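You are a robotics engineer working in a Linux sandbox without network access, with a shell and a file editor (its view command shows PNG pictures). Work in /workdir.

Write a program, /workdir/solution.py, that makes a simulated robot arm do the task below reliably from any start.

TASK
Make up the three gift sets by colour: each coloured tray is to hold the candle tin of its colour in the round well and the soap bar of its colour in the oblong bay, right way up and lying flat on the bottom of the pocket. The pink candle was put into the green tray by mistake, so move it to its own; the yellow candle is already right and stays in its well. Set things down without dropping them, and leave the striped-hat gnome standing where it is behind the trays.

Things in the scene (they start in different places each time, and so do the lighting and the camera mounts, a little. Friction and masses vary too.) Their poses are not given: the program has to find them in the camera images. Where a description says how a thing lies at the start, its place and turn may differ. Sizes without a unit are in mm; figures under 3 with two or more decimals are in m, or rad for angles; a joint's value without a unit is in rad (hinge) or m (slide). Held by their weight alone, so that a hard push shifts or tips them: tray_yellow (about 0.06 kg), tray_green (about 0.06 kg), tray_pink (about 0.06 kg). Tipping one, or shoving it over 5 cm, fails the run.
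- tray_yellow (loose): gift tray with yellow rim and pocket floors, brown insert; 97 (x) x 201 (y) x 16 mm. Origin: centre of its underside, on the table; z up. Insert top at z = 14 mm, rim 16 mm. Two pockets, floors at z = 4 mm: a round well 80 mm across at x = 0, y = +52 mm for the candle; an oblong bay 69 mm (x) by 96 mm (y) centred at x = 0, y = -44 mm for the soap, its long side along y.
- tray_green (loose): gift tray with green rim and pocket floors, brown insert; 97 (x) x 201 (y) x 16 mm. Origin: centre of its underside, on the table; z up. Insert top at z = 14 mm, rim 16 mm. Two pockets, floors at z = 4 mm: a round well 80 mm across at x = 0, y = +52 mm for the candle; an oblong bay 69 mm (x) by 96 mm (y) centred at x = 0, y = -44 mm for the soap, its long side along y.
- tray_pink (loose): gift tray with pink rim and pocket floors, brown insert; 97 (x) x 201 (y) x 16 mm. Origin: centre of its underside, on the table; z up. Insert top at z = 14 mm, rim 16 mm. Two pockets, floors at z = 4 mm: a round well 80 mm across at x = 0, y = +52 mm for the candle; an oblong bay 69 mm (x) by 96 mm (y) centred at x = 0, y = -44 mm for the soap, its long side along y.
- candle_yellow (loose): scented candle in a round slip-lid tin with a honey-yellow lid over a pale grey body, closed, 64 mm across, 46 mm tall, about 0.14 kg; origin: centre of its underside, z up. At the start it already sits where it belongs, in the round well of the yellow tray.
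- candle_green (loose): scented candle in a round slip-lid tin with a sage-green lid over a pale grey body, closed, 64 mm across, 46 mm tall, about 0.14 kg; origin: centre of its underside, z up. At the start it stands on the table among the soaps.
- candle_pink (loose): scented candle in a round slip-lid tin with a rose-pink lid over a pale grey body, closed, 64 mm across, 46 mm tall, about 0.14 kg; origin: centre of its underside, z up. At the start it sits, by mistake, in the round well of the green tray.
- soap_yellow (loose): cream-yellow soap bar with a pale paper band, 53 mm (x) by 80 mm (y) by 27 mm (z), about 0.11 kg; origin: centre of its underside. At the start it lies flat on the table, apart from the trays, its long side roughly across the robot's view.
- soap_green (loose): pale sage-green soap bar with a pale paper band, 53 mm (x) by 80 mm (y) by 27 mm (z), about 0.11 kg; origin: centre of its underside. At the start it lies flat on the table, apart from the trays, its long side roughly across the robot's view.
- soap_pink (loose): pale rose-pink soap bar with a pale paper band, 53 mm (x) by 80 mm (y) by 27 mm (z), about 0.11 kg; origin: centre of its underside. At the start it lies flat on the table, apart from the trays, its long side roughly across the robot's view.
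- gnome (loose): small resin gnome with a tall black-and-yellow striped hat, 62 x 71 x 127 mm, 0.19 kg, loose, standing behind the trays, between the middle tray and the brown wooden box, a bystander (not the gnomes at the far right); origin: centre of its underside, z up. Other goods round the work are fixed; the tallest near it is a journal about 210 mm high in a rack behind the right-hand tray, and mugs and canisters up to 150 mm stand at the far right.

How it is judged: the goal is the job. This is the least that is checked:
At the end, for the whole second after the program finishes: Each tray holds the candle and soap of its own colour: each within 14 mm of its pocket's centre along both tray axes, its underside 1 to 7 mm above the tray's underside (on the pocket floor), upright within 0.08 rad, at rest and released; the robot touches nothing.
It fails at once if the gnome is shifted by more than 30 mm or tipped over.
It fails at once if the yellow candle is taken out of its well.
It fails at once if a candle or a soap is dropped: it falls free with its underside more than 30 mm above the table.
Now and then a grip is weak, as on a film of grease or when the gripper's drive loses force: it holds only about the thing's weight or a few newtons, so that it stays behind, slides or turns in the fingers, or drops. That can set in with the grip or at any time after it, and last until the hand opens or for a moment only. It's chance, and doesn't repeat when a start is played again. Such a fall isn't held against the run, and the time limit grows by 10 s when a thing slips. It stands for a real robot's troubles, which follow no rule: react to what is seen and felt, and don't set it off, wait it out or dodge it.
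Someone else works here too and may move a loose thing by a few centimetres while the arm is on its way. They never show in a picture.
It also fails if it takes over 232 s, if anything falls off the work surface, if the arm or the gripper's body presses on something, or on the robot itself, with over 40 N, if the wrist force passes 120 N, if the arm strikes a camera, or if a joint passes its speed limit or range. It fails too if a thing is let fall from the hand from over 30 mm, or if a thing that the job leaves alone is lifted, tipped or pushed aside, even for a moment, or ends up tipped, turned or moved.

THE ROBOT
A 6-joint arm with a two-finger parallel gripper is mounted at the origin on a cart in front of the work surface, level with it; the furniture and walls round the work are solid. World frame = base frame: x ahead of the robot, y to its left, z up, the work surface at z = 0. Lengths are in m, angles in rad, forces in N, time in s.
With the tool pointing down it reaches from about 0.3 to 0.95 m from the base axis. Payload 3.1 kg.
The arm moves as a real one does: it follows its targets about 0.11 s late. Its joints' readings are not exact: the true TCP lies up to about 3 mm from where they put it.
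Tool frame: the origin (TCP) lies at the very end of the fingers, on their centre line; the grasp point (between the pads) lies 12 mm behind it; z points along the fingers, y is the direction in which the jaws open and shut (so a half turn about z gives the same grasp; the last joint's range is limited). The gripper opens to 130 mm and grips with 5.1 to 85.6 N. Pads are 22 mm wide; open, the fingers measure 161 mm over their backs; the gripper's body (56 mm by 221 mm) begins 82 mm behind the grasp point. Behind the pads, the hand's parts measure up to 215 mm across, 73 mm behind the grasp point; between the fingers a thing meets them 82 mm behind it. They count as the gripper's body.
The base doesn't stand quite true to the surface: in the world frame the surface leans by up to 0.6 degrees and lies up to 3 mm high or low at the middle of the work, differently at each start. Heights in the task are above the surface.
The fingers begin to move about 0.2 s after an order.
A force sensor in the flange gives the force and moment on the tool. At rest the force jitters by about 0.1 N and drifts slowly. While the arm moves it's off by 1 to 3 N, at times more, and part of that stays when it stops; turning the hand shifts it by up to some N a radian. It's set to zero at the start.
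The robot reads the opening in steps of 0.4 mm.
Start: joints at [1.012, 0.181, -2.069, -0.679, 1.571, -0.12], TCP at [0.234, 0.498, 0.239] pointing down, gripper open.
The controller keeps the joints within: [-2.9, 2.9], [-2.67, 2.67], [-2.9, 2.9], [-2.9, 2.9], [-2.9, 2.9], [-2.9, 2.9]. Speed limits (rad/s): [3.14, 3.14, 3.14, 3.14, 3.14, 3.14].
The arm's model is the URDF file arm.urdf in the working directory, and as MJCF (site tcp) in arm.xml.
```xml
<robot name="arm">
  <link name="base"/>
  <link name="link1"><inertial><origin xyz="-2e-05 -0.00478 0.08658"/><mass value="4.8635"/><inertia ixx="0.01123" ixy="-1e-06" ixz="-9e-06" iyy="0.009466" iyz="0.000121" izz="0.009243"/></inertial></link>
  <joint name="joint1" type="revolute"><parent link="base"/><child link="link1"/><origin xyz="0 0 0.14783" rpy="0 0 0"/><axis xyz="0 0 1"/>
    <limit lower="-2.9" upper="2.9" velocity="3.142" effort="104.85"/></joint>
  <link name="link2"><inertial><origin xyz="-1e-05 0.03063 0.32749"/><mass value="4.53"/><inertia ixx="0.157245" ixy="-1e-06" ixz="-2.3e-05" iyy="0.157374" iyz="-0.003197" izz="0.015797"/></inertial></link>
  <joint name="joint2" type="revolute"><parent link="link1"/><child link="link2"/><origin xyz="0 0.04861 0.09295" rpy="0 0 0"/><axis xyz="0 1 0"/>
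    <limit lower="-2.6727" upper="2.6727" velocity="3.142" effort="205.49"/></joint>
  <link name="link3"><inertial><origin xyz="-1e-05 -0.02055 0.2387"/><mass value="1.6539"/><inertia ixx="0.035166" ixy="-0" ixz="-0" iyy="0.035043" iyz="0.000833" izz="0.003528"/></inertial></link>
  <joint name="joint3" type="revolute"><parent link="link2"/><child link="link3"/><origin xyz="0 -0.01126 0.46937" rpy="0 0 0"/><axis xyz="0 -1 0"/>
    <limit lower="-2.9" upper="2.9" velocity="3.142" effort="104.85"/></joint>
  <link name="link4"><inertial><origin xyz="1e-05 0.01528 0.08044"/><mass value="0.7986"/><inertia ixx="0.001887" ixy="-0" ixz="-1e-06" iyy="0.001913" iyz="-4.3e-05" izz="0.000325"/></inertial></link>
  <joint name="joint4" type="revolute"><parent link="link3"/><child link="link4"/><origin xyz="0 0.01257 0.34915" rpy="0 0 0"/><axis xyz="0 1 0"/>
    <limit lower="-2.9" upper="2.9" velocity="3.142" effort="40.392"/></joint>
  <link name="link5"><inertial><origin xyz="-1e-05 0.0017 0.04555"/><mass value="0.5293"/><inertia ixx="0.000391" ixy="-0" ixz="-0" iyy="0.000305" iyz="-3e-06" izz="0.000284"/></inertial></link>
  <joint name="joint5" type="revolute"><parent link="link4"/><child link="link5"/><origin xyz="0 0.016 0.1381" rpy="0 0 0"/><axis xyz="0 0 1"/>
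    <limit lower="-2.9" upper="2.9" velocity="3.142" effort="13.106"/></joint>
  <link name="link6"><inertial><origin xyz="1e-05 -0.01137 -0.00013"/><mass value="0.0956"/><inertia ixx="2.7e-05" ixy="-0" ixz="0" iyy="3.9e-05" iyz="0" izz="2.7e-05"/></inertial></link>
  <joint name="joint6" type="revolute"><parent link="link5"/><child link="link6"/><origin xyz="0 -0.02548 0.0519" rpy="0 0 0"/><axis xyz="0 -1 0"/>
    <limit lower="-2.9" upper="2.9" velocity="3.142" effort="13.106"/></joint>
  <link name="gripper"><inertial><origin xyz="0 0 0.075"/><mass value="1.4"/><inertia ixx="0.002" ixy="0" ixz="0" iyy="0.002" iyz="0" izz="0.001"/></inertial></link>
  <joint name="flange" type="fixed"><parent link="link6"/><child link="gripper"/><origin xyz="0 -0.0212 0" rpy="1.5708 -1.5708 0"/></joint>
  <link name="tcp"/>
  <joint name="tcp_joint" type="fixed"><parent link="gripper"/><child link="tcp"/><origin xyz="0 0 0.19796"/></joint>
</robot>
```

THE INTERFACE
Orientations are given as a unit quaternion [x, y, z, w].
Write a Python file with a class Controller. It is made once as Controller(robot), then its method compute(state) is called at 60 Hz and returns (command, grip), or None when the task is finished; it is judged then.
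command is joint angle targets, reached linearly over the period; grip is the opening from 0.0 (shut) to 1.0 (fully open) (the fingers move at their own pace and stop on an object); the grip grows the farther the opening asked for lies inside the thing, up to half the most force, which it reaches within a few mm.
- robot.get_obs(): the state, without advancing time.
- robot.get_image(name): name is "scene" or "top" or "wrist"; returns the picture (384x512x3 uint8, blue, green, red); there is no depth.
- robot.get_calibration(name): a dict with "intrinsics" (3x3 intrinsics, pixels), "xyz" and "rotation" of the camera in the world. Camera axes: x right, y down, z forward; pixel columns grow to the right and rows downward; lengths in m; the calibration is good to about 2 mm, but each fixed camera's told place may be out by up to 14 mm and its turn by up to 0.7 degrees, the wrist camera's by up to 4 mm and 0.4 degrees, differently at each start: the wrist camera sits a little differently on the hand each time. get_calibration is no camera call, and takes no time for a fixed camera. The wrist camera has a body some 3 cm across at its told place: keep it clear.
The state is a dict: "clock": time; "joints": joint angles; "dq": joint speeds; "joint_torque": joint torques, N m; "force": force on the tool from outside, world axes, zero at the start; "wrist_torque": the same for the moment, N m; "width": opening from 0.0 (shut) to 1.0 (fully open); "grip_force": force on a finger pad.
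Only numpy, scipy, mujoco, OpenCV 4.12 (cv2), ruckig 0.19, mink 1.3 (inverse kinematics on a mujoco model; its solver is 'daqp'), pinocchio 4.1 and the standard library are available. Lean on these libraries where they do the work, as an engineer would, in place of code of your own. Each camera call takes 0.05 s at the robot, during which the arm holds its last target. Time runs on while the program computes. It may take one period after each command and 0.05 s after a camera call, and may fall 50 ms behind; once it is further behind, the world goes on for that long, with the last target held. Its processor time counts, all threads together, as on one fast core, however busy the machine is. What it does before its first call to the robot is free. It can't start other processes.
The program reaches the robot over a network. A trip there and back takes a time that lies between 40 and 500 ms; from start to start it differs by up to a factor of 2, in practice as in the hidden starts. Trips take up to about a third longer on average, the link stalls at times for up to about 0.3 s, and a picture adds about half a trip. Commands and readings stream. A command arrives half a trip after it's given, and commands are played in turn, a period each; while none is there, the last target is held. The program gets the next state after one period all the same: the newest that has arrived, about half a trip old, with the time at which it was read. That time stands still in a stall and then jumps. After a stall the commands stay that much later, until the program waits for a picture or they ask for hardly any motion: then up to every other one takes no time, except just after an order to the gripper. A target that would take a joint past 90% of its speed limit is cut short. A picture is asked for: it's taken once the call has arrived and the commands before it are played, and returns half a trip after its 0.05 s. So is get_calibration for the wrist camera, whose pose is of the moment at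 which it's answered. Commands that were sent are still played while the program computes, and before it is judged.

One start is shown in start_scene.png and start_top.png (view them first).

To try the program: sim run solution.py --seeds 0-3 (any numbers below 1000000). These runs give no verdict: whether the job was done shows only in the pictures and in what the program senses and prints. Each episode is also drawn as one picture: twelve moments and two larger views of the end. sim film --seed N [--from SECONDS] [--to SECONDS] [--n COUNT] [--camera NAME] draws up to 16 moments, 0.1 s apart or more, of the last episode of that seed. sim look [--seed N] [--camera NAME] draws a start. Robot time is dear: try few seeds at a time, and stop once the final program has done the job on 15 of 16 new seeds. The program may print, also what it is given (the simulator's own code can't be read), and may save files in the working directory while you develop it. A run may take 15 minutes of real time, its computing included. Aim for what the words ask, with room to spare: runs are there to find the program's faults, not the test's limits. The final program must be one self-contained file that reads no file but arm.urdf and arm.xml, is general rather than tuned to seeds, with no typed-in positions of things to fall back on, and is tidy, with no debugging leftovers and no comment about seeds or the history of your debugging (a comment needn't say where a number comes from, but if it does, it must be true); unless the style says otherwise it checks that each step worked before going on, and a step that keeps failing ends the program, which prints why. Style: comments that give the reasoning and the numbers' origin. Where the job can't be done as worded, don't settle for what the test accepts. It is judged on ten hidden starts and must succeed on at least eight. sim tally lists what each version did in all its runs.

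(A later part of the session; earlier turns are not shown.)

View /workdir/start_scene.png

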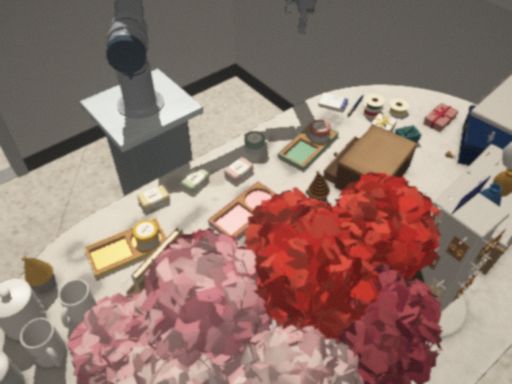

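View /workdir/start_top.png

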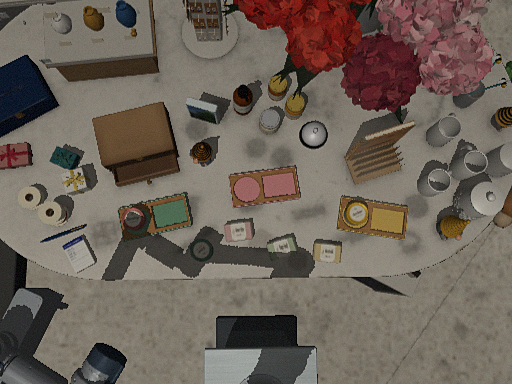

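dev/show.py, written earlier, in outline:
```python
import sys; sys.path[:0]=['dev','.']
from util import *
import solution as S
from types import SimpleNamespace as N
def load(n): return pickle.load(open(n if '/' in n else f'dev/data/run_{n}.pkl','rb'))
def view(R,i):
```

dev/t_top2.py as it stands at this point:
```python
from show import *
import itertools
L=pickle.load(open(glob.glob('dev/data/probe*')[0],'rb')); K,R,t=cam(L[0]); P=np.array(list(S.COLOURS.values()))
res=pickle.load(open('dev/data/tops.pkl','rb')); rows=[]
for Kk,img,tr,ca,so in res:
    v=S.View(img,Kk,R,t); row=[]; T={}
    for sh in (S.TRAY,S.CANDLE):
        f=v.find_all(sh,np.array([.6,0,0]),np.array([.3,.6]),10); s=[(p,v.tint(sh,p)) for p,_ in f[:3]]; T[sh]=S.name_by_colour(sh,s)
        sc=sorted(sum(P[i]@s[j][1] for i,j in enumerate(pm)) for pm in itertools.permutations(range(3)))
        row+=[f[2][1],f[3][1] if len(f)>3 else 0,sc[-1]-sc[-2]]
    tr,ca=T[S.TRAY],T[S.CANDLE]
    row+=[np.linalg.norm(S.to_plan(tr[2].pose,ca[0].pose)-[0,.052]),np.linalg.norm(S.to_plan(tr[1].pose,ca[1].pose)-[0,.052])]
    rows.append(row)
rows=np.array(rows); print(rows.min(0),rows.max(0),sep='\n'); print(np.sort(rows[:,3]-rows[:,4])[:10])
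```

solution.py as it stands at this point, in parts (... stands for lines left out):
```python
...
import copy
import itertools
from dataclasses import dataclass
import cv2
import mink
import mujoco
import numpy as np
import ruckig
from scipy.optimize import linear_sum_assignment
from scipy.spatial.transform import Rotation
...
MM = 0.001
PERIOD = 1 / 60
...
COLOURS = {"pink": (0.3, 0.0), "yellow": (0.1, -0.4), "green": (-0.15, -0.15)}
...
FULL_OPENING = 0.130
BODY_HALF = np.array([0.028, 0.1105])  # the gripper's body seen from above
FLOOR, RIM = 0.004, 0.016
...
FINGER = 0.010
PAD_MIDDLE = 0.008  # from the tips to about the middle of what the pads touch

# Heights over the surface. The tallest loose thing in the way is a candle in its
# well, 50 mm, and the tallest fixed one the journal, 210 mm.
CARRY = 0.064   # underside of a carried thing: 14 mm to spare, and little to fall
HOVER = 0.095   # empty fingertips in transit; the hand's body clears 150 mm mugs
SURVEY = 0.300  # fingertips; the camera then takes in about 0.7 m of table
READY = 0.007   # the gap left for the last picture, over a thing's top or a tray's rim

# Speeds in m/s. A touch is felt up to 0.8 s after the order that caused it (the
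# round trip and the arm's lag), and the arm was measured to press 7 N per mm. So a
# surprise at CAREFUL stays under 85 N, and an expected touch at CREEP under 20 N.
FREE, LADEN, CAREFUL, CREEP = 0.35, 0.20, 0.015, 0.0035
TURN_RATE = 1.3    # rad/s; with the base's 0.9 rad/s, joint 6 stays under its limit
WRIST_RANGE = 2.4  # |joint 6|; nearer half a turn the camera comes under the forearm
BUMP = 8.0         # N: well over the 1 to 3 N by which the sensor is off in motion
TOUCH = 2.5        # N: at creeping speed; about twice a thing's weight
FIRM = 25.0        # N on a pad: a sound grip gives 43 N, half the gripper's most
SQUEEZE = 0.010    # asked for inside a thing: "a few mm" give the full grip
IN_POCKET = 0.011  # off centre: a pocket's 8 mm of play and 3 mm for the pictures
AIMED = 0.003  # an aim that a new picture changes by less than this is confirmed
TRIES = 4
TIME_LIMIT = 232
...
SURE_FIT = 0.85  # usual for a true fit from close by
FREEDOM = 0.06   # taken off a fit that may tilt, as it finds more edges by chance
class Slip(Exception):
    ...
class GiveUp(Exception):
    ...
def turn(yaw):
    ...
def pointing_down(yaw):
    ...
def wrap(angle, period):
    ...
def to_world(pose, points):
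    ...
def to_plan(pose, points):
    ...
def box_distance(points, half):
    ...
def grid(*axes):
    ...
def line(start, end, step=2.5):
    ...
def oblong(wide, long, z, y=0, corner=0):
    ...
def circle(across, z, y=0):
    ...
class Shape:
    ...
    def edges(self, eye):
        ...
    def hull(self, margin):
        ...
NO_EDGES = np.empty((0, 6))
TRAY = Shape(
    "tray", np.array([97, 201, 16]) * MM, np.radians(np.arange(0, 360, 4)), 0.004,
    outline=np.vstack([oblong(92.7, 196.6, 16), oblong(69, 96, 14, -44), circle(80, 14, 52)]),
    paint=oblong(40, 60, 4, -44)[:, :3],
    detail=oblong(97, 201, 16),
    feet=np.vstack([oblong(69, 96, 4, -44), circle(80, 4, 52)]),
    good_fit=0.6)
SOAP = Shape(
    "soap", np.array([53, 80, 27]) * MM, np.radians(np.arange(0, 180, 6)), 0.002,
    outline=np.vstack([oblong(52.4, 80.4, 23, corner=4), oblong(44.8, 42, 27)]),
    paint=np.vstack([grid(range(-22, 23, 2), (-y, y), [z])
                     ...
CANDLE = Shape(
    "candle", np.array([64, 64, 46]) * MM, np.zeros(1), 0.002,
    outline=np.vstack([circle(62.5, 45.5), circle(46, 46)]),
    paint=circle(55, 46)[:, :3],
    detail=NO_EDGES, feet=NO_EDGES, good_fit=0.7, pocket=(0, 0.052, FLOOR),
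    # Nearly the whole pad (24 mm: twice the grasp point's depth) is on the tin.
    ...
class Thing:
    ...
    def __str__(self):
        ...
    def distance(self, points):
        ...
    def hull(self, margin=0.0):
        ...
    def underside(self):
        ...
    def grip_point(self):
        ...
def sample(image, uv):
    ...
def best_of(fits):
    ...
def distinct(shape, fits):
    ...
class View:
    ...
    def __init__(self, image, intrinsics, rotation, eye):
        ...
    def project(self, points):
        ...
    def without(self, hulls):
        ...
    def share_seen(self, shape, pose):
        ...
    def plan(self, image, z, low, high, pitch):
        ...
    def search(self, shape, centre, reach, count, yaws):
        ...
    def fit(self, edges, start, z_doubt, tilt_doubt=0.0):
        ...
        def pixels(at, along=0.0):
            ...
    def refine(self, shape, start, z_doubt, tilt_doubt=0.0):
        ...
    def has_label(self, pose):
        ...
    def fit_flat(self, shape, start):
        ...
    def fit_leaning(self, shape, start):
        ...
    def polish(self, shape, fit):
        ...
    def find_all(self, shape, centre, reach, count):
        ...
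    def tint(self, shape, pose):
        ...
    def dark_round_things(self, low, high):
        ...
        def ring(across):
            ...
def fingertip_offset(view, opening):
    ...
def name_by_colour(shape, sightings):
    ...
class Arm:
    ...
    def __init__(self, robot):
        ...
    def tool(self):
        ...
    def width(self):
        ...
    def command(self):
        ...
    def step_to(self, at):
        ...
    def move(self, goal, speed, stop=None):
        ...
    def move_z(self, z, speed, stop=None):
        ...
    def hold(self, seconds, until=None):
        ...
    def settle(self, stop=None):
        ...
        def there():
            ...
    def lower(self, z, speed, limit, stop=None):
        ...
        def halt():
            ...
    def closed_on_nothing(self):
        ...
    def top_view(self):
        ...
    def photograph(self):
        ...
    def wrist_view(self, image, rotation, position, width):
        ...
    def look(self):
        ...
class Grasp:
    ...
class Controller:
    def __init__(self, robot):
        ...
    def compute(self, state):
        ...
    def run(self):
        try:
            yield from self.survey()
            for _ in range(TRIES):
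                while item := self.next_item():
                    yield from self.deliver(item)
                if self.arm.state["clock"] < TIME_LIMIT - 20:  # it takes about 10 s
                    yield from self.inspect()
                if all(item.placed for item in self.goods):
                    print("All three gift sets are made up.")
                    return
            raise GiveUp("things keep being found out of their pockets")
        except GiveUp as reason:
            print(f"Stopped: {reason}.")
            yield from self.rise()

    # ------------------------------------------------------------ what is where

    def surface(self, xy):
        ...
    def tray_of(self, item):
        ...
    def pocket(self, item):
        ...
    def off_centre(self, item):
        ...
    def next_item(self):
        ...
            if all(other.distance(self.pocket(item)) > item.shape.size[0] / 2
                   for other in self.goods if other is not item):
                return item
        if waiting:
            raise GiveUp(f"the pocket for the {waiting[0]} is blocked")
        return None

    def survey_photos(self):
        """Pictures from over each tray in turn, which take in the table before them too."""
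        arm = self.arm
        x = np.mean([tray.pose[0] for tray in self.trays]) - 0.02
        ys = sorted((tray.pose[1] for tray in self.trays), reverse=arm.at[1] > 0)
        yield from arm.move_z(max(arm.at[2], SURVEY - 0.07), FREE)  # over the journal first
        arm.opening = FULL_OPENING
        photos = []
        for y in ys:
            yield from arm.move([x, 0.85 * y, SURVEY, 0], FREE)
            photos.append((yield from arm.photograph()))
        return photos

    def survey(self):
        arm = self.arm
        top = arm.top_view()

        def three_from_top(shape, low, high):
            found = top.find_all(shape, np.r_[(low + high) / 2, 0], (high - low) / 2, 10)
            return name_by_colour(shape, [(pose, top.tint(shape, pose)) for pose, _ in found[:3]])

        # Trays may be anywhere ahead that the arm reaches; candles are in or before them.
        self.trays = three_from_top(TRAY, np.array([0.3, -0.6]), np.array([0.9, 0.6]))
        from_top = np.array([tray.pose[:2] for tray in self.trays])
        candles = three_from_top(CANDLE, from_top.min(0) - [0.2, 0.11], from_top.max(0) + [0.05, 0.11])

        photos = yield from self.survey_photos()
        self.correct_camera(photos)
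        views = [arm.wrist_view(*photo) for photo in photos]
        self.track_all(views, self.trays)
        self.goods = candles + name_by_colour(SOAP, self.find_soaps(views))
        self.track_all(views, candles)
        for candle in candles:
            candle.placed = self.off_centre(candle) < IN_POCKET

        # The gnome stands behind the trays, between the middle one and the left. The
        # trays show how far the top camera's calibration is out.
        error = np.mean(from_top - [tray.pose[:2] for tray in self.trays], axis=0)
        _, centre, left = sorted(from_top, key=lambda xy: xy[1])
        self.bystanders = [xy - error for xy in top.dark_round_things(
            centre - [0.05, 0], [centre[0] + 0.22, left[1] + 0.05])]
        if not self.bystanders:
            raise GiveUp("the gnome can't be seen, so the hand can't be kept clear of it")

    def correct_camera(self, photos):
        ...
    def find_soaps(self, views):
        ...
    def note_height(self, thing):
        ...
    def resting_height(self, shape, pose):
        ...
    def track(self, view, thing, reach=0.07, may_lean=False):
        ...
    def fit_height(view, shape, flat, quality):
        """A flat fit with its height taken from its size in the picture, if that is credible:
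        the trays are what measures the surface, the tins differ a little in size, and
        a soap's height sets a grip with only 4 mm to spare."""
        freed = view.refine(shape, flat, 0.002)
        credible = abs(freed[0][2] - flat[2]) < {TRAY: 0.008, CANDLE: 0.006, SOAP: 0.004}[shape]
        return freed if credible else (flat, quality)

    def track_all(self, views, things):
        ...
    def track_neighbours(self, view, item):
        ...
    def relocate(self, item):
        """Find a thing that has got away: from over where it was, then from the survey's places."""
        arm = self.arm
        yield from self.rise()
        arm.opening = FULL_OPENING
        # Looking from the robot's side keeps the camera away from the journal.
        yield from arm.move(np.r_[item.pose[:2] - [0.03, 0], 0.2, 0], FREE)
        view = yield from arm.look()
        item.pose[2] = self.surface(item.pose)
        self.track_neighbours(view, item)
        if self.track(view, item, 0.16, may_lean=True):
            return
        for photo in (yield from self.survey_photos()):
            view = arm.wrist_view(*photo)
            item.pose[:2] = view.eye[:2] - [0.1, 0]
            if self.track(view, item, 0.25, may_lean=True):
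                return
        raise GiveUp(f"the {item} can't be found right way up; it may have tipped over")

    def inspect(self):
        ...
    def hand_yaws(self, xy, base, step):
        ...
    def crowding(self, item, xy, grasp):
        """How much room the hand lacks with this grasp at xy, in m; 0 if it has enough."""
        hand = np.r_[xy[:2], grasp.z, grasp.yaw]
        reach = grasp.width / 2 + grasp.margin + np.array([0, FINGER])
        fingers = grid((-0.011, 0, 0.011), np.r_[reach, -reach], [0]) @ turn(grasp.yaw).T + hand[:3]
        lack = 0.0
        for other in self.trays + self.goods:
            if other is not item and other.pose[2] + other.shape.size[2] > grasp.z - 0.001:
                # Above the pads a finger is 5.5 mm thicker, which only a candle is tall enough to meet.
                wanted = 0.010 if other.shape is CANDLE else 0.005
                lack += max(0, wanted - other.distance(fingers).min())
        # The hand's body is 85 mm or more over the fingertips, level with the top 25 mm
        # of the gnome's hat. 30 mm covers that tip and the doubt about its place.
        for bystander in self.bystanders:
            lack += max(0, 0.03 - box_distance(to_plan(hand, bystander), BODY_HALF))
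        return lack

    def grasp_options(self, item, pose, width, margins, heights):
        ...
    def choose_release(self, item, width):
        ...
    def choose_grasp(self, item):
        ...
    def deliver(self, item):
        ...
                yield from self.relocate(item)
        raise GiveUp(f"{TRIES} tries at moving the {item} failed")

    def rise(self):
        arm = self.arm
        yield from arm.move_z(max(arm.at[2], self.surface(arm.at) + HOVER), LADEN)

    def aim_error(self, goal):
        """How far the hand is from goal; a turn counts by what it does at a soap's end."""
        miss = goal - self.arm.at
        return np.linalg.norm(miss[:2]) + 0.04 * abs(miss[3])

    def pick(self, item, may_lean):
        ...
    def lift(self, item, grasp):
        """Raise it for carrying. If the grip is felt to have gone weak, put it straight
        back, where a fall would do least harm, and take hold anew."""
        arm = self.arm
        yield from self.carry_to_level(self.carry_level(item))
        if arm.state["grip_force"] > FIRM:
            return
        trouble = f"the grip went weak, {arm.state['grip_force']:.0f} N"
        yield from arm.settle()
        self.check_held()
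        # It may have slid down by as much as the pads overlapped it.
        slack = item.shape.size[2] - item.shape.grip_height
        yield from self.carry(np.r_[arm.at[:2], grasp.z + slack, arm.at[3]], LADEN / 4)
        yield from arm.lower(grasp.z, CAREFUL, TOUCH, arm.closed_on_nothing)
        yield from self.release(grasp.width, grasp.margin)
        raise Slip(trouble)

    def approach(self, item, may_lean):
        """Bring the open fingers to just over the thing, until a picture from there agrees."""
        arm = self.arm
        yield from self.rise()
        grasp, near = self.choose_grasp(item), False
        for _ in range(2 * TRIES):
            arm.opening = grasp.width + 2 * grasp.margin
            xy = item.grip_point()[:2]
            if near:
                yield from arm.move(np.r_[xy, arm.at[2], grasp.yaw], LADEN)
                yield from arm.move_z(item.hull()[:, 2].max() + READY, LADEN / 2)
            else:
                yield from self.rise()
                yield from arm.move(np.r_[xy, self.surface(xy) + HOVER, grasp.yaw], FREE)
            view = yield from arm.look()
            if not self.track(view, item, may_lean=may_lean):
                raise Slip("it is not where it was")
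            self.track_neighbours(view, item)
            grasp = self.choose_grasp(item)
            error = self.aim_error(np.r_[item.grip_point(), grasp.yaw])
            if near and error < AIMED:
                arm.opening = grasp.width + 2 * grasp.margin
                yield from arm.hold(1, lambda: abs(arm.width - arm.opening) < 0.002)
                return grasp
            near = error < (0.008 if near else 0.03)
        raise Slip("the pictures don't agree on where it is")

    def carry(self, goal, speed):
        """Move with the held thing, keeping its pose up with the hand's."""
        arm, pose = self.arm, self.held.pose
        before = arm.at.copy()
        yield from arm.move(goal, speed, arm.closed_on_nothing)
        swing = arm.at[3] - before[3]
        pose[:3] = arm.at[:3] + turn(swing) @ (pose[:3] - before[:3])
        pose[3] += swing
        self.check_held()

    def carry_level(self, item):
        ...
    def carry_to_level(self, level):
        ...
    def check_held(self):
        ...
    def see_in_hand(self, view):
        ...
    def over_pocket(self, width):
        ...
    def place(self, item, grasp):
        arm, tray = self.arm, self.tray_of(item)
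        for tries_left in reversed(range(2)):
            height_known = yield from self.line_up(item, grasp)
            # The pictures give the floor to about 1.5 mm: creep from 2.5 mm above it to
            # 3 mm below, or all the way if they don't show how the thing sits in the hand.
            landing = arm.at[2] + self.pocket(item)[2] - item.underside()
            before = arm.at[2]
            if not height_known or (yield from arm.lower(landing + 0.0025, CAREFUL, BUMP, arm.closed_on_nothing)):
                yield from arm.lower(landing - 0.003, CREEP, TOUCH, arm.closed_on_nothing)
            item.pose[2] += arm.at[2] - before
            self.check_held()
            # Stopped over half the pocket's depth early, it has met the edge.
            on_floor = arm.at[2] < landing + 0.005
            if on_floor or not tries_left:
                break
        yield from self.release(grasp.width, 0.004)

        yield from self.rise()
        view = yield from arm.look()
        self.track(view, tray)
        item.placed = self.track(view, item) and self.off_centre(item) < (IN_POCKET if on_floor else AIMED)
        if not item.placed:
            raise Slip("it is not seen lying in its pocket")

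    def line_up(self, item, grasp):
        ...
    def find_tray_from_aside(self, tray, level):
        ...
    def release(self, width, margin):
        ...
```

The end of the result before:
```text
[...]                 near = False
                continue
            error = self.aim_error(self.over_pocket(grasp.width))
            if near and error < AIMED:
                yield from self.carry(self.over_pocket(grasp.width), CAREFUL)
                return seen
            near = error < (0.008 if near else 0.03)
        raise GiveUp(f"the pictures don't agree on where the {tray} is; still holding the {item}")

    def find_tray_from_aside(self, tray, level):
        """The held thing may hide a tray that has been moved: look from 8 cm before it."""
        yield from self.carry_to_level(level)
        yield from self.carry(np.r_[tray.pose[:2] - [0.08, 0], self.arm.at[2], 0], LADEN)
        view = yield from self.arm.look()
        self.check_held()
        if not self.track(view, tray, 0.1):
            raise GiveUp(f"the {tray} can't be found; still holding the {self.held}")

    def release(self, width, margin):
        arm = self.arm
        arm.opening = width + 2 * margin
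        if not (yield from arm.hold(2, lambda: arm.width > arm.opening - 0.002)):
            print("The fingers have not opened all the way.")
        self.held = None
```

```bash
cd /workdir; python - <<'E'
s=open('solution.py').read()
def rep(a,b):
    global s
    assert s.count(a)==1,a
    s=s.replace(a,b)
def between(a,b,new):
    global s
    i=s.index(a); j=s.index(b,i); s=s[:i]+new+s[j:]
rep('''    def aim_error(self''','''    def route(self, goal):
        """Waypoints to goal. In transit the fingers and their load are lower than the
        gnome, so rather than pass close to it they draw back towards the robot, cross
        over there and go in again. They reach 60 mm from the TCP, the gnome 35 mm
        from its axis; 25 mm more is for the doubt about its place."""
        start, berth = self.arm.at, 0.12
        path = np.linspace(start[:2], goal[:2], 50)
        for bystander in sorted(self.bystanders, key=lambda xy: xy[0]):
            gaps = np.linalg.norm(path - bystander, axis=1)
            if gaps.min() < min(berth, gaps[0] - 0.005, gaps[-1] - 0.005):
                return [np.r_[min(end[0], bystander[0] - berth), end[1:]] for end in (start, goal)] + [goal]
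        return [goal]

    def aim_error(self''')
rep('''                yield from arm.move(np.r_[xy, self.surface(xy) + HOVER, grasp.yaw], FREE)
''','''                for waypoint in self.route(np.r_[xy, self.surface(xy) + HOVER, grasp.yaw]):
                    yield from arm.move(waypoint, FREE)
''')
rep('''        yield from arm.move(goal, speed, arm.closed_on_nothing)
''','''        for waypoint in self.route(goal):
            if not (yield from arm.move(waypoint, speed, arm.closed_on_nothing)):
                break
''')
rep('''        yield from self.rise()
        arm.opening = FULL_OPENING
        # Looking from the robot's side keeps the camera away from the journal.
        yield from arm.move(np.r_[item.pose[:2] - [0.03, 0], 0.2, 0], FREE)
''','''        yield from arm.move_z(OVERVIEW, LADEN)
        arm.opening = FULL_OPENING
        # From 30 mm short of it, the thing shows clear of the fingers.
        yield from arm.move(np.r_[item.pose[:2] - [0.03, 0], OVERVIEW, 0], FREE)
''')
rep("SURVEY = 0.300  # fingertips;","OVERVIEW = 0.22  # fingertips, over everything\nSURVEY = 0.300  # fingertips;")
rep("max(arm.at[2], SURVEY - 0.07), FREE)  # over the journal first","max(arm.at[2], OVERVIEW), FREE)")
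rep('''    def survey_photos(self):
        """Pictures from over each tray in turn, which take in the table before them too."""''','''    def survey_photos(self, short=0.02):
        """Pictures from a little short of each tray in turn, which take in the table before them too."""''')
rep("for tray in self.trays]) - 0.02\n","for tray in self.trays]) - short\n")
rep('''        self.goods = candles + name_by_colour(SOAP, self.find_soaps(views))
''','''        soaps = self.find_soaps(views)
        if len(soaps) < 3:  # one may be behind a finger or cut up by the hand's shadow
            views += [arm.wrist_view(*photo) for photo in (yield from self.survey_photos(short=0.09))]
            soaps = self.find_soaps(views)
        self.goods = candles + name_by_colour(SOAP, soaps)
''')
rep("CANDLE: 0.006, SOAP","CANDLE: 0.008, SOAP")
rep('''        slack = item.shape.size[2] - item.shape.grip_height
''','''        slack = item.shape.size[2] - item.shape.grip_height + 0.002
''')
rep("arm.lower(grasp.z, CAREFUL, TOUCH, arm.closed_on_nothing)","arm.lower(grasp.z, CAREFUL, BUMP, arm.closed_on_nothing)")
between("            # The pictures give the floor to about 1.5 mm","            item.pose[2] += arm.at[2] - before",'''            # The pictures give the floor to about 1.5 mm, so creep from 2.5 mm above it, or
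            # all the way if they don't show how the thing sits in the hand. A weak grip
            # lets it slide up unfelt, hence the stop at 8 mm below.
            before = arm.at[2]
            landing = before + self.pocket(item)[2] - item.underside()
            creep_from = landing + 0.0025 if height_known else before
            if (yield from arm.lower(creep_from, CAREFUL, BUMP, arm.closed_on_nothing)):
                yield from arm.lower(landing - 0.008, CREEP, TOUCH, arm.closed_on_nothing)
''')
rep("an expected touch at CREEP under 20 N.","an expected touch at CREEP near 20 N.")
open('solution.py','w').write(s)
E
cat > dev/t_c.py <<'E'
from show import *
L=pickle.load(open(glob.glob('dev/data/probe*')[0],'rb')); K,R,t=cam(L[0])
res=pickle.load(open('dev/data/tops.pkl','rb')); rows=[]; ends=0; det=0
for Kk,img,tr,ca,so in res:
    v=S.View(img,Kk,R,t); C=S.Controller.__new__(S.Controller); C.lean=np.zeros(3); C.arm=N(at=np.array([.5,0,.1,0]))
    P=sorted([np.r_[q[0][:2],0,q[0][3],0,0] for q in tr[:3]],key=lambda p:p[1])
    C.trays=[S.Thing(S.TRAY,c,p) for c,p in zip(S.COLOURS,P)]
    C.bystanders=v.dark_round_things(P[1][:2]-[.05,0],[P[1][0]+.22,P[2][1]+.05]); g=min(C.bystanders,key=lambda b:b[0])
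    C.goods=[S.Thing(S.CANDLE,T.colour,np.r_[S.to_world(T.pose,np.array(S.CANDLE.pocket)),0,0,0]) for T in C.trays]
    row=[]
    for it in C.goods[1:]:
        gr=C.choose_release(it,.064)[1]; row.append(S.box_distance(S.to_plan(np.r_[it.pose[:3],gr.yaw],g),S.BODY_HALF))
    for T in C.trays[1:]:
        it=S.Thing(S.SOAP,T.colour,np.array([.4,.1,0,0,0,0])); w=C.choose_grasp(it).width; ends+=w>.06
        gr=C.choose_release(it,w)[1]; row.append(S.box_distance(S.to_plan(np.r_[C.pocket(it),gr.yaw],g),S.BODY_HALF))
    C.arm.at=np.r_[C.goods[1].pose[:3],0]; goal=np.r_[C.goods[2].pose[:3],0]; W=[C.arm.at]+C.route(goal); det+=len(W)>2
    d=lambda a,b:np.linalg.norm(np.linspace(a[:2],b[:2],50)-g,axis=1).min()
    row+=[d(W[0],W[-1]),min(d(a,b) for a,b in zip(W,W[1:]))]; rows.append(row)
print((np.sort(rows,axis=0)[:6]*1e3).round(),ends,det)
for n in glob.glob('dev/data/run_*'):
    Rr=load(n); C.heights={}; C.trays=[S.Thing(S.TRAY,f[2],f[3]) for f in Rr['fits'][:3]]
    for T in C.trays: C.note_height(T)
    fits=[]
    for i in range(3):
        v=view(Rr,i); m=v.eye[:2]-[.13,0]
        fits+=[(p,q*v.share_seen(S.SOAP,p)) for p,q in v.find_all(S.SOAP,np.r_[m,C.surface(m)],np.array([.17,.28]),10) if all(T.distance(p)>.015 for T in C.trays)]
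    print([round(float(q),2) for _,q in S.distinct(S.SOAP,fits)],end=' ')
E
python dev/t_c.py
```

```text
[[ 30. 111. 113.  29.  54.  96.]
 [ 30. 123. 118.  30.  58. 111.]
 [ 31. 125. 118.  38.  78. 117.]
 [ 32. 131. 119.  48.  79. 118.]
 [ 32. 133. 121.  53.  81. 119.]
 [ 33. 134. 123.  53.  81. 120.]] 0 39
[0.93, 0.91, 0.87] [0.91, 0.88, 0.85] [0.93, 0.9, 0.86] [0.89, 0.86, 0.85] [0.92, 0.89, 0.85] [0.91, 0.91, 0.89] [0.88, 0.87, 0.87] [0.92, 0.91, 0.91] [0.93, 0.92, 0.92] [0.87, 0.86, 0.85] [0.89, 0.88, 0.87] [0.88, 0.87, 0.86]
```

```bash
cd /workdir; python - <<'E'
s=open('solution.py').read()
a='''        # of the gnome's hat. 30 mm covers that tip and the doubt about its place.
        for bystander in self.bystanders:
            lack += max(0, 0.03 - box_distance(to_plan(hand, bystander), BODY_HALF))
'''
b='''        # of the gnome's hat. 30 mm covers that tip and the doubt about its place; twice
        # that is taken where it costs little.
        for bystander in self.bystanders:
            gap = box_distance(to_plan(hand, bystander), BODY_HALF)
            lack += max(0, 0.03 - gap) + 0.1 * max(0, 0.06 - gap)
'''
assert a in s; s=s.replace(a,b)
open('solution.py','w').write(s)
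E
python dev/t_c.py | head -6; sed -n 330,640p solution.py
```

```text
[[ 58. 111. 113.  38.  54.  96.]
 [ 58. 123. 118.  48.  58. 111.]
 [ 59. 125. 118.  53.  78. 117.]
 [ 59. 131. 119.  53.  79. 118.]
 [ 59. 133. 121.  64.  81. 119.]
 [ 60. 134. 123.  67.  81. 120.]] 2 39
            profile = sample(self.smooth, uv[:, None] + steps[:, None] * normal[:, None])
            profile /= profile.mean(1, keepdims=True)  # a log would move edges to their dark side
            slope = np.linalg.norm(profile[:, 2:] - profile[:, :-2], axis=2)
            a, b, c = slope[:, :-2], slope[:, 1:-1], slope[:, 2:]
            # Peaks of the slope, placed by a parabola; 4% a pixel counts as half an edge.
            place = steps[2:-2] + 0.25 * np.clip((a - c) / np.minimum(a - 2 * b + c, -1e-6), -2, 2)
            strength = ((b >= a) & (b > c) & seen[:, None]) * b ** 4 / (b ** 4 + 0.04 ** 4)
            shift = np.zeros(6)
            for window in windows:
                w = strength * np.exp(-0.5 * ((place - (jacobian @ shift)[:, None]) / window) ** 2)
                w /= w.sum(1, keepdims=True) + 0.2  # a point with no edge near has no say
                shift = np.linalg.solve(jacobian.T * w.sum(1) @ jacobian + prior,
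                                        jacobian.T @ (w * place).sum(1) + prior @ (start - pose))
            pose += shift
        found = (strength * np.exp(-(place - (jacobian @ shift)[:, None]) ** 4)).max(1)
        # With under a fifth of the model in view, a good match would prove little.
        return pose, found.sum() / max(seen.sum(), 0.2 * len(seen))

    def refine(self, shape, start, z_doubt, tilt_doubt=0.0):
        eye = (self.eye - start[:3]) @ turn(start[3])
        pose, quality = self.fit(shape.edges(eye), start, z_doubt, tilt_doubt)
        return pose, quality if shape is not CANDLE or self.has_label(pose) else 0

    def has_label(self, pose):
        """Ribbon spools and gnomes' hats show rings too, but a lid is whiter inside than
        out: by 0.33 or more in sample pictures. The median shrugs off a shadow's edge."""
        inner, outer = (sample(self.log, self.project(to_world(pose, CANDLE.paint * [k, k, 1])))[:, 0]
                        for k in (0.68, 1))
        return np.median(inner - outer) > 0.2

    def fit_flat(self, shape, start):
        """The best fit at the height of start. A chamfer or rim gives parallel edges
        3 to 4 mm apart, so starts shifted by that much are tried too."""
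        shifts = np.array([(0, 0, 0), (3, 0, 0), (-3, 0, 0), (0, 3, 0), (0, -3, 0)]) * MM
        return best_of(self.refine(shape, np.r_[place, start[3], 0, 0], 0)
                       for place in to_world(start, shifts))

    def fit_leaning(self, shape, start):
        """The best fit for a thing that may lean on a pocket's edge or lie on a soap.

        It starts from a spread of poses whose tops are all where start's is in the
        picture. Leaning 10 mm up on one side is about 0.2 rad."""
        top = np.array([0, 0, shape.size[2]])
        seen_top = to_world(start, top)
        ray = (self.eye - seen_top) / (self.eye - seen_top)[2]
        tilts = grid((-0.2, 0, 0.2), (-0.2, 0, 0.2))
        fits = []
        for lift, tilt in [(0.006, tilt) for tilt in tilts] + [(0.013, (0, 0)), (0.027, (0, 0))]:
            pose = np.r_[0, 0, 0, start[3], tilt]
            pose[:3] = seen_top + lift * ray - to_world(pose, top)
            fits.append(self.refine(shape, pose, 0.005, 0.1))
        return self.polish(shape, best_of(fits))

    def polish(self, shape, fit):
        """Shake a six-axis fit off wrong parallel edges: shift it, raise it or tilt
        it about its top, fit again, and keep the best for as long as that helps."""
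        top = np.array([0, 0, shape.size[2]])
        shakes = np.diag([0.003, 0.003, 0.004, 0, 0.12, 0.12])[[0, 1, 2, 4, 5]]
        for _ in range(3):
            pose, fits = fit[0], []
            for shake in (*shakes, *-shakes):
                start = np.r_[0, 0, 0, pose[3:] + shake[3:]]
                start[:3] = to_world(pose, top + shake[:3]) - to_world(start, top)
                fits.append(self.refine(shape, start, 0.005, 0.1))
            if best_of(fits)[1] < fit[1] + 0.01:
                break
            fit = best_of(fits)
        return fit

    def find_all(self, shape, centre, reach, count):
        """(pose, quality) of the things of this shape, the surest first."""
        fits = [self.fit_flat(shape, pose)
                for pose in self.search(shape, centre, reach, count, shape.yaws)]
        return distinct(shape, [fit for fit in fits if fit[1] > shape.good_fit])

    def tint(self, shape, pose):
        """Its colour, as in COLOURS, from the darker half of its paint: the rest may be overexposed."""
        uv = self.project(to_world(pose, shape.paint))
        colours = sample(self.image, uv)[sample(self.clear, uv) > 0.99].astype(float)
        blue, green, red = colours[np.argsort(colours.sum(1))[:len(colours) // 2 + 1]].mean(0) + 1
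        return np.log([red / green, blue / green])

    def dark_round_things(self, low, high):
        """Centres of things that look like the gnome: a dark disc about 60 mm across
        at half its height, with light table round it. A bottle may pass too, which
        does no harm, as they are only kept clear of."""
        centres = grid(*(np.arange(a, b, 0.004) for a, b in zip(low, high)), [0.06])
        blue = cv2.GaussianBlur(self.log[..., 0], (0, 0), 1)

        def ring(across):
            return sample(blue, self.project(centres[:, None] + circle(across, 0)[::3, :3]))

        contrast = (np.percentile(ring(90), 20, axis=1)
                    - np.percentile(np.hstack([ring(20), ring(44)]), 85, axis=1))
        found = []
        while contrast.max() > 0.35:  # the gnome gave 0.57 to 1.55 in sample pictures
            found.append(centres[contrast.argmax(), :2])
            contrast[np.linalg.norm(centres[:, :2] - found[-1], axis=1) < 0.06] = 0
        return found


def fingertip_offset(view, opening):
    """Where a view in the tool's frame puts the TCP, which is the error of the camera's
    told place, or None if the fingers don't stand out from their background."""
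    back = (opening / 2 + FINGER) / MM
    # The outline nearest the camera: each tip's end, and its back along the pad.
    edges = np.vstack([edge for side in (1, -1) for edge in (
        line((11, side * (back - 6.5), 0), (11, side * (back - 0.5), 0), 0.7),
        line((11, side * back, -1), (11, side * back, -21), 1.5))])
    # The pad's edges lie close by and can catch the fit, so start it all over the 4 mm of doubt.
    fits = [view.fit(edges, np.r_[start * MM, 0, 0, 0], 0.005)
            for start in grid(*[(-3, 0, 3)] * 3)]
    good = [pose[:3] for pose, quality in fits if quality > 0.93]
    return np.median(good, axis=0) if good else None


def name_by_colour(shape, sightings):
    """Things from three (pose, tint). With one of each colour, a cast in the light
    adds the same to every pairing's score, so no white balance is needed."""
    if len(sightings) < len(COLOURS):
        raise GiveUp(f"found only {len(sightings)} of the three {shape.name}s")
    poses, tints = zip(*sightings)
    _, matches = linear_sum_assignment(np.array(list(COLOURS.values())) @ np.transpose(tints), True)
    return [Thing(shape, colour, poses[match]) for colour, match in zip(COLOURS, matches)]


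# ---------------------------------------------------------------- arm

class Arm:
    """Motion and sensing. Methods that take time are generators of (joints, grip)."""

    def __init__(self, robot):
        model = mujoco.MjModel.from_xml_path("arm.xml")
        self.robot = robot
        self.planned, self.measured = mink.Configuration(model), mink.Configuration(model)
        self.task = mink.FrameTask("tcp", "site", position_cost=1.0, orientation_cost=1.0)
        self.limits = [mink.ConfigurationLimit(model)]

        self.state = robot.get_obs()
        self.planned.update(np.array(self.state["joints"]))
        rotation, position = self.tool()
        self.at = np.r_[position, np.arctan2(rotation[1, 0], rotation[0, 0])]  # as ordered
        self.opening = FULL_OPENING

        # The mount doesn't change, so asking once saves a round trip for every picture.
        told = robot.get_calibration("wrist")
        self.intrinsics = np.array(told["intrinsics"])
        self.camera_rotation = rotation.T @ Rotation.from_quat(told["rotation"]).as_matrix()
        self.camera_position = rotation.T @ (told["xyz"] - position)

    def tool(self):
        self.measured.update(np.array(self.state["joints"]))
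        frame = self.measured.get_transform_frame_to_world("tcp", "site")
        return frame.rotation().as_matrix(), frame.translation()

    @property
    def width(self):
        return self.state["width"] * FULL_OPENING

    def command(self):
        return self.planned.q.copy(), float(np.clip(self.opening / FULL_OPENING, 0, 1))

    def step_to(self, at):
        self.at = np.array(at)
        self.task.set_target(mink.SE3.from_rotation_and_translation(
            mink.SO3.from_matrix(pointing_down(at[3])), self.at[:3]))
        # A period's step is so small that one Newton step leaves no error to speak of.
        velocity = mink.solve_ik(self.planned, [self.task], PERIOD, "daqp", 1e-9, limits=self.limits)
        self.planned.integrate_inplace(velocity, PERIOD)
        return self.command()

    def move(self, goal, speed, stop=None):
        """Go in a straight line; brake and return False as soon as stop() is true."""
        span = np.subtract(goal, self.at)
        length = np.linalg.norm(span[:3])
        if length < 1e-5 and abs(span[3]) < 1e-4:
            return True
        # Plan the fraction of the way, so that place and turn keep in step.
        # Full speed is reached in about 0.3 s: under 1.2 m/s^2, easy on a held thing.
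        rate = 1 / max(length / speed, abs(span[3]) / TURN_RATE)
        start, planner = self.at.copy(), ruckig.Ruckig(1, PERIOD)
        wish, now = ruckig.InputParameter(1), ruckig.OutputParameter(1)
        wish.current_position, wish.target_position = [0.0], [1.0]
        wish.max_velocity, wish.max_acceleration, wish.max_jerk = [rate], [3.3 * rate], [30 * rate]
        completed = True
        while True:
            result = planner.update(wish, now)
            now.pass_to_input(wish)
            yield self.step_to(start + span * now.new_position[0])
            if completed and stop and stop():
                completed = False
                wish.control_interface = ruckig.ControlInterface.Velocity
            elif result != ruckig.Result.Working:
                return completed

    def move_z(self, z, speed, stop=None):
        return (yield from self.move(np.r_[self.at[:2], z, self.at[3]], speed, stop))

    def hold(self, seconds, until=None):
        """Stay put; return True as soon as until() is."""
        for _ in range(round(seconds / PERIOD)):
            if until and until():
                return True
            yield self.command()
        return False

    def settle(self, stop=None):
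        """Wait for the delayed readings to show the arm at its target; False on stop()."""
        def there():
            return (np.abs(self.state["joints"] - self.planned.q).max() < 0.001
                    and np.abs(self.state["dq"]).max() < 0.01)
        yield from self.hold(1.5, lambda: there() or (stop and stop()))
        return not (stop and stop())

    def lower(self, z, speed, limit, stop=None):
        """Go down to z. If the upward force rises by limit, or on stop(), go back to
        where that happened and return False. (The sensor's zero wanders with every
        turn of the hand, so only a change means anything.)"""
        rest, stopped_at = self.state["force"][2], []

        def halt():
            if not stopped_at and (self.state["force"][2] - rest > limit or (stop and stop())):
                stopped_at.append(self.tool()[1][2])
            return bool(stopped_at)

        if (yield from self.move_z(z, speed, halt)) and (yield from self.settle(halt)):
            return True
        yield from self.move_z(max(stopped_at[0], self.at[2]), LADEN / 4)
        return False

    def closed_on_nothing(self):
        """While gripping: the fingers have gone on to the opening that was asked for."""
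        return self.width < self.opening + 0.003

    def top_view(self):
        told = self.robot.get_calibration("top")
        return View(self.robot.get_image("top"), np.array(told["intrinsics"]),
                    Rotation.from_quat(told["rotation"]).as_matrix(), np.array(told["xyz"]))

    def photograph(self):
        """A wrist picture from a standstill, and the tool's pose for it."""
        yield from self.hold(0.25)  # the picture waits for the commands, not for the arm's 0.11 s lag
        image = self.robot.get_image("wrist")
        self.state = self.robot.get_obs()
        return image, *self.tool(), self.width

    def wrist_view(self, image, rotation, position, width):
        view = View(image, self.intrinsics, rotation @ self.camera_rotation,
                    position + rotation @ self.camera_position)
        # Boxes in the tool's frame that cover the hand in wrist pictures.
        boxes = [grid((-0.028, 0.028), (-0.11, 0.11), (-0.10, -0.12))]
        for side in (1, -1):
            finger = side * (width / 2 + np.array([-0.001, 0.017]))
            carrier = side * np.array([width / 2 - 0.005, 0.11])
            boxes += [grid((-0.012, 0.012), finger, (0.001, -0.1)),
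                      grid((-0.018, 0.018), carrier, (-0.084, -0.1))]
        return view.without(box @ rotation.T + position for box in boxes)

    def look(self):
        return self.wrist_view(*(yield from self.photograph()))


# ---------------------------------------------------------------- the job

@dataclass
class Grasp:
    yaw: float
    width: float   # of the thing between the pads
    margin: float  # from each open pad to the thing
    z: float       # of the fingertips


class Controller:
    def __init__(self, robot):
        self.arm = Arm(robot)
        self.trays, self.goods = [], []
        self.bystanders = []        # xy of the gnome and its like
        self.lean = np.zeros(3)     # the surface: z = lean . (x, y, 1)
        self.heights = {}           # where each tray or soap was last seen on the surface
        self.held = None
        self.script = self.run()

    def compute(self, state):
        self.arm.state = state
        return next(self.script, None)

    def run(self):
        try:
            yield from self.survey()
            for _ in range(TRIES):
                while item := self.next_item():
                    yield from self.deliver(item)
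                if self.arm.state["clock"] < TIME_LIMIT - 20:  # it takes about 10 s
                    yield from self.inspect()
                if all(item.placed for item in self.goods):
                    print("All three gift sets are made up.")
                    return
            raise GiveUp("things keep being found out of their pockets")
        except GiveUp as reason:
            print(f"Stopped: {reason}.")
            yield from self.rise()

    # ------------------------------------------------------------ what is where

    def surface(self, xy):
        return self.lean @ [xy[0], xy[1], 1]

    def tray_of(self, item):
        return next(tray for tray in self.trays if tray.colour == item.colour)

    def pocket(self, item):
```

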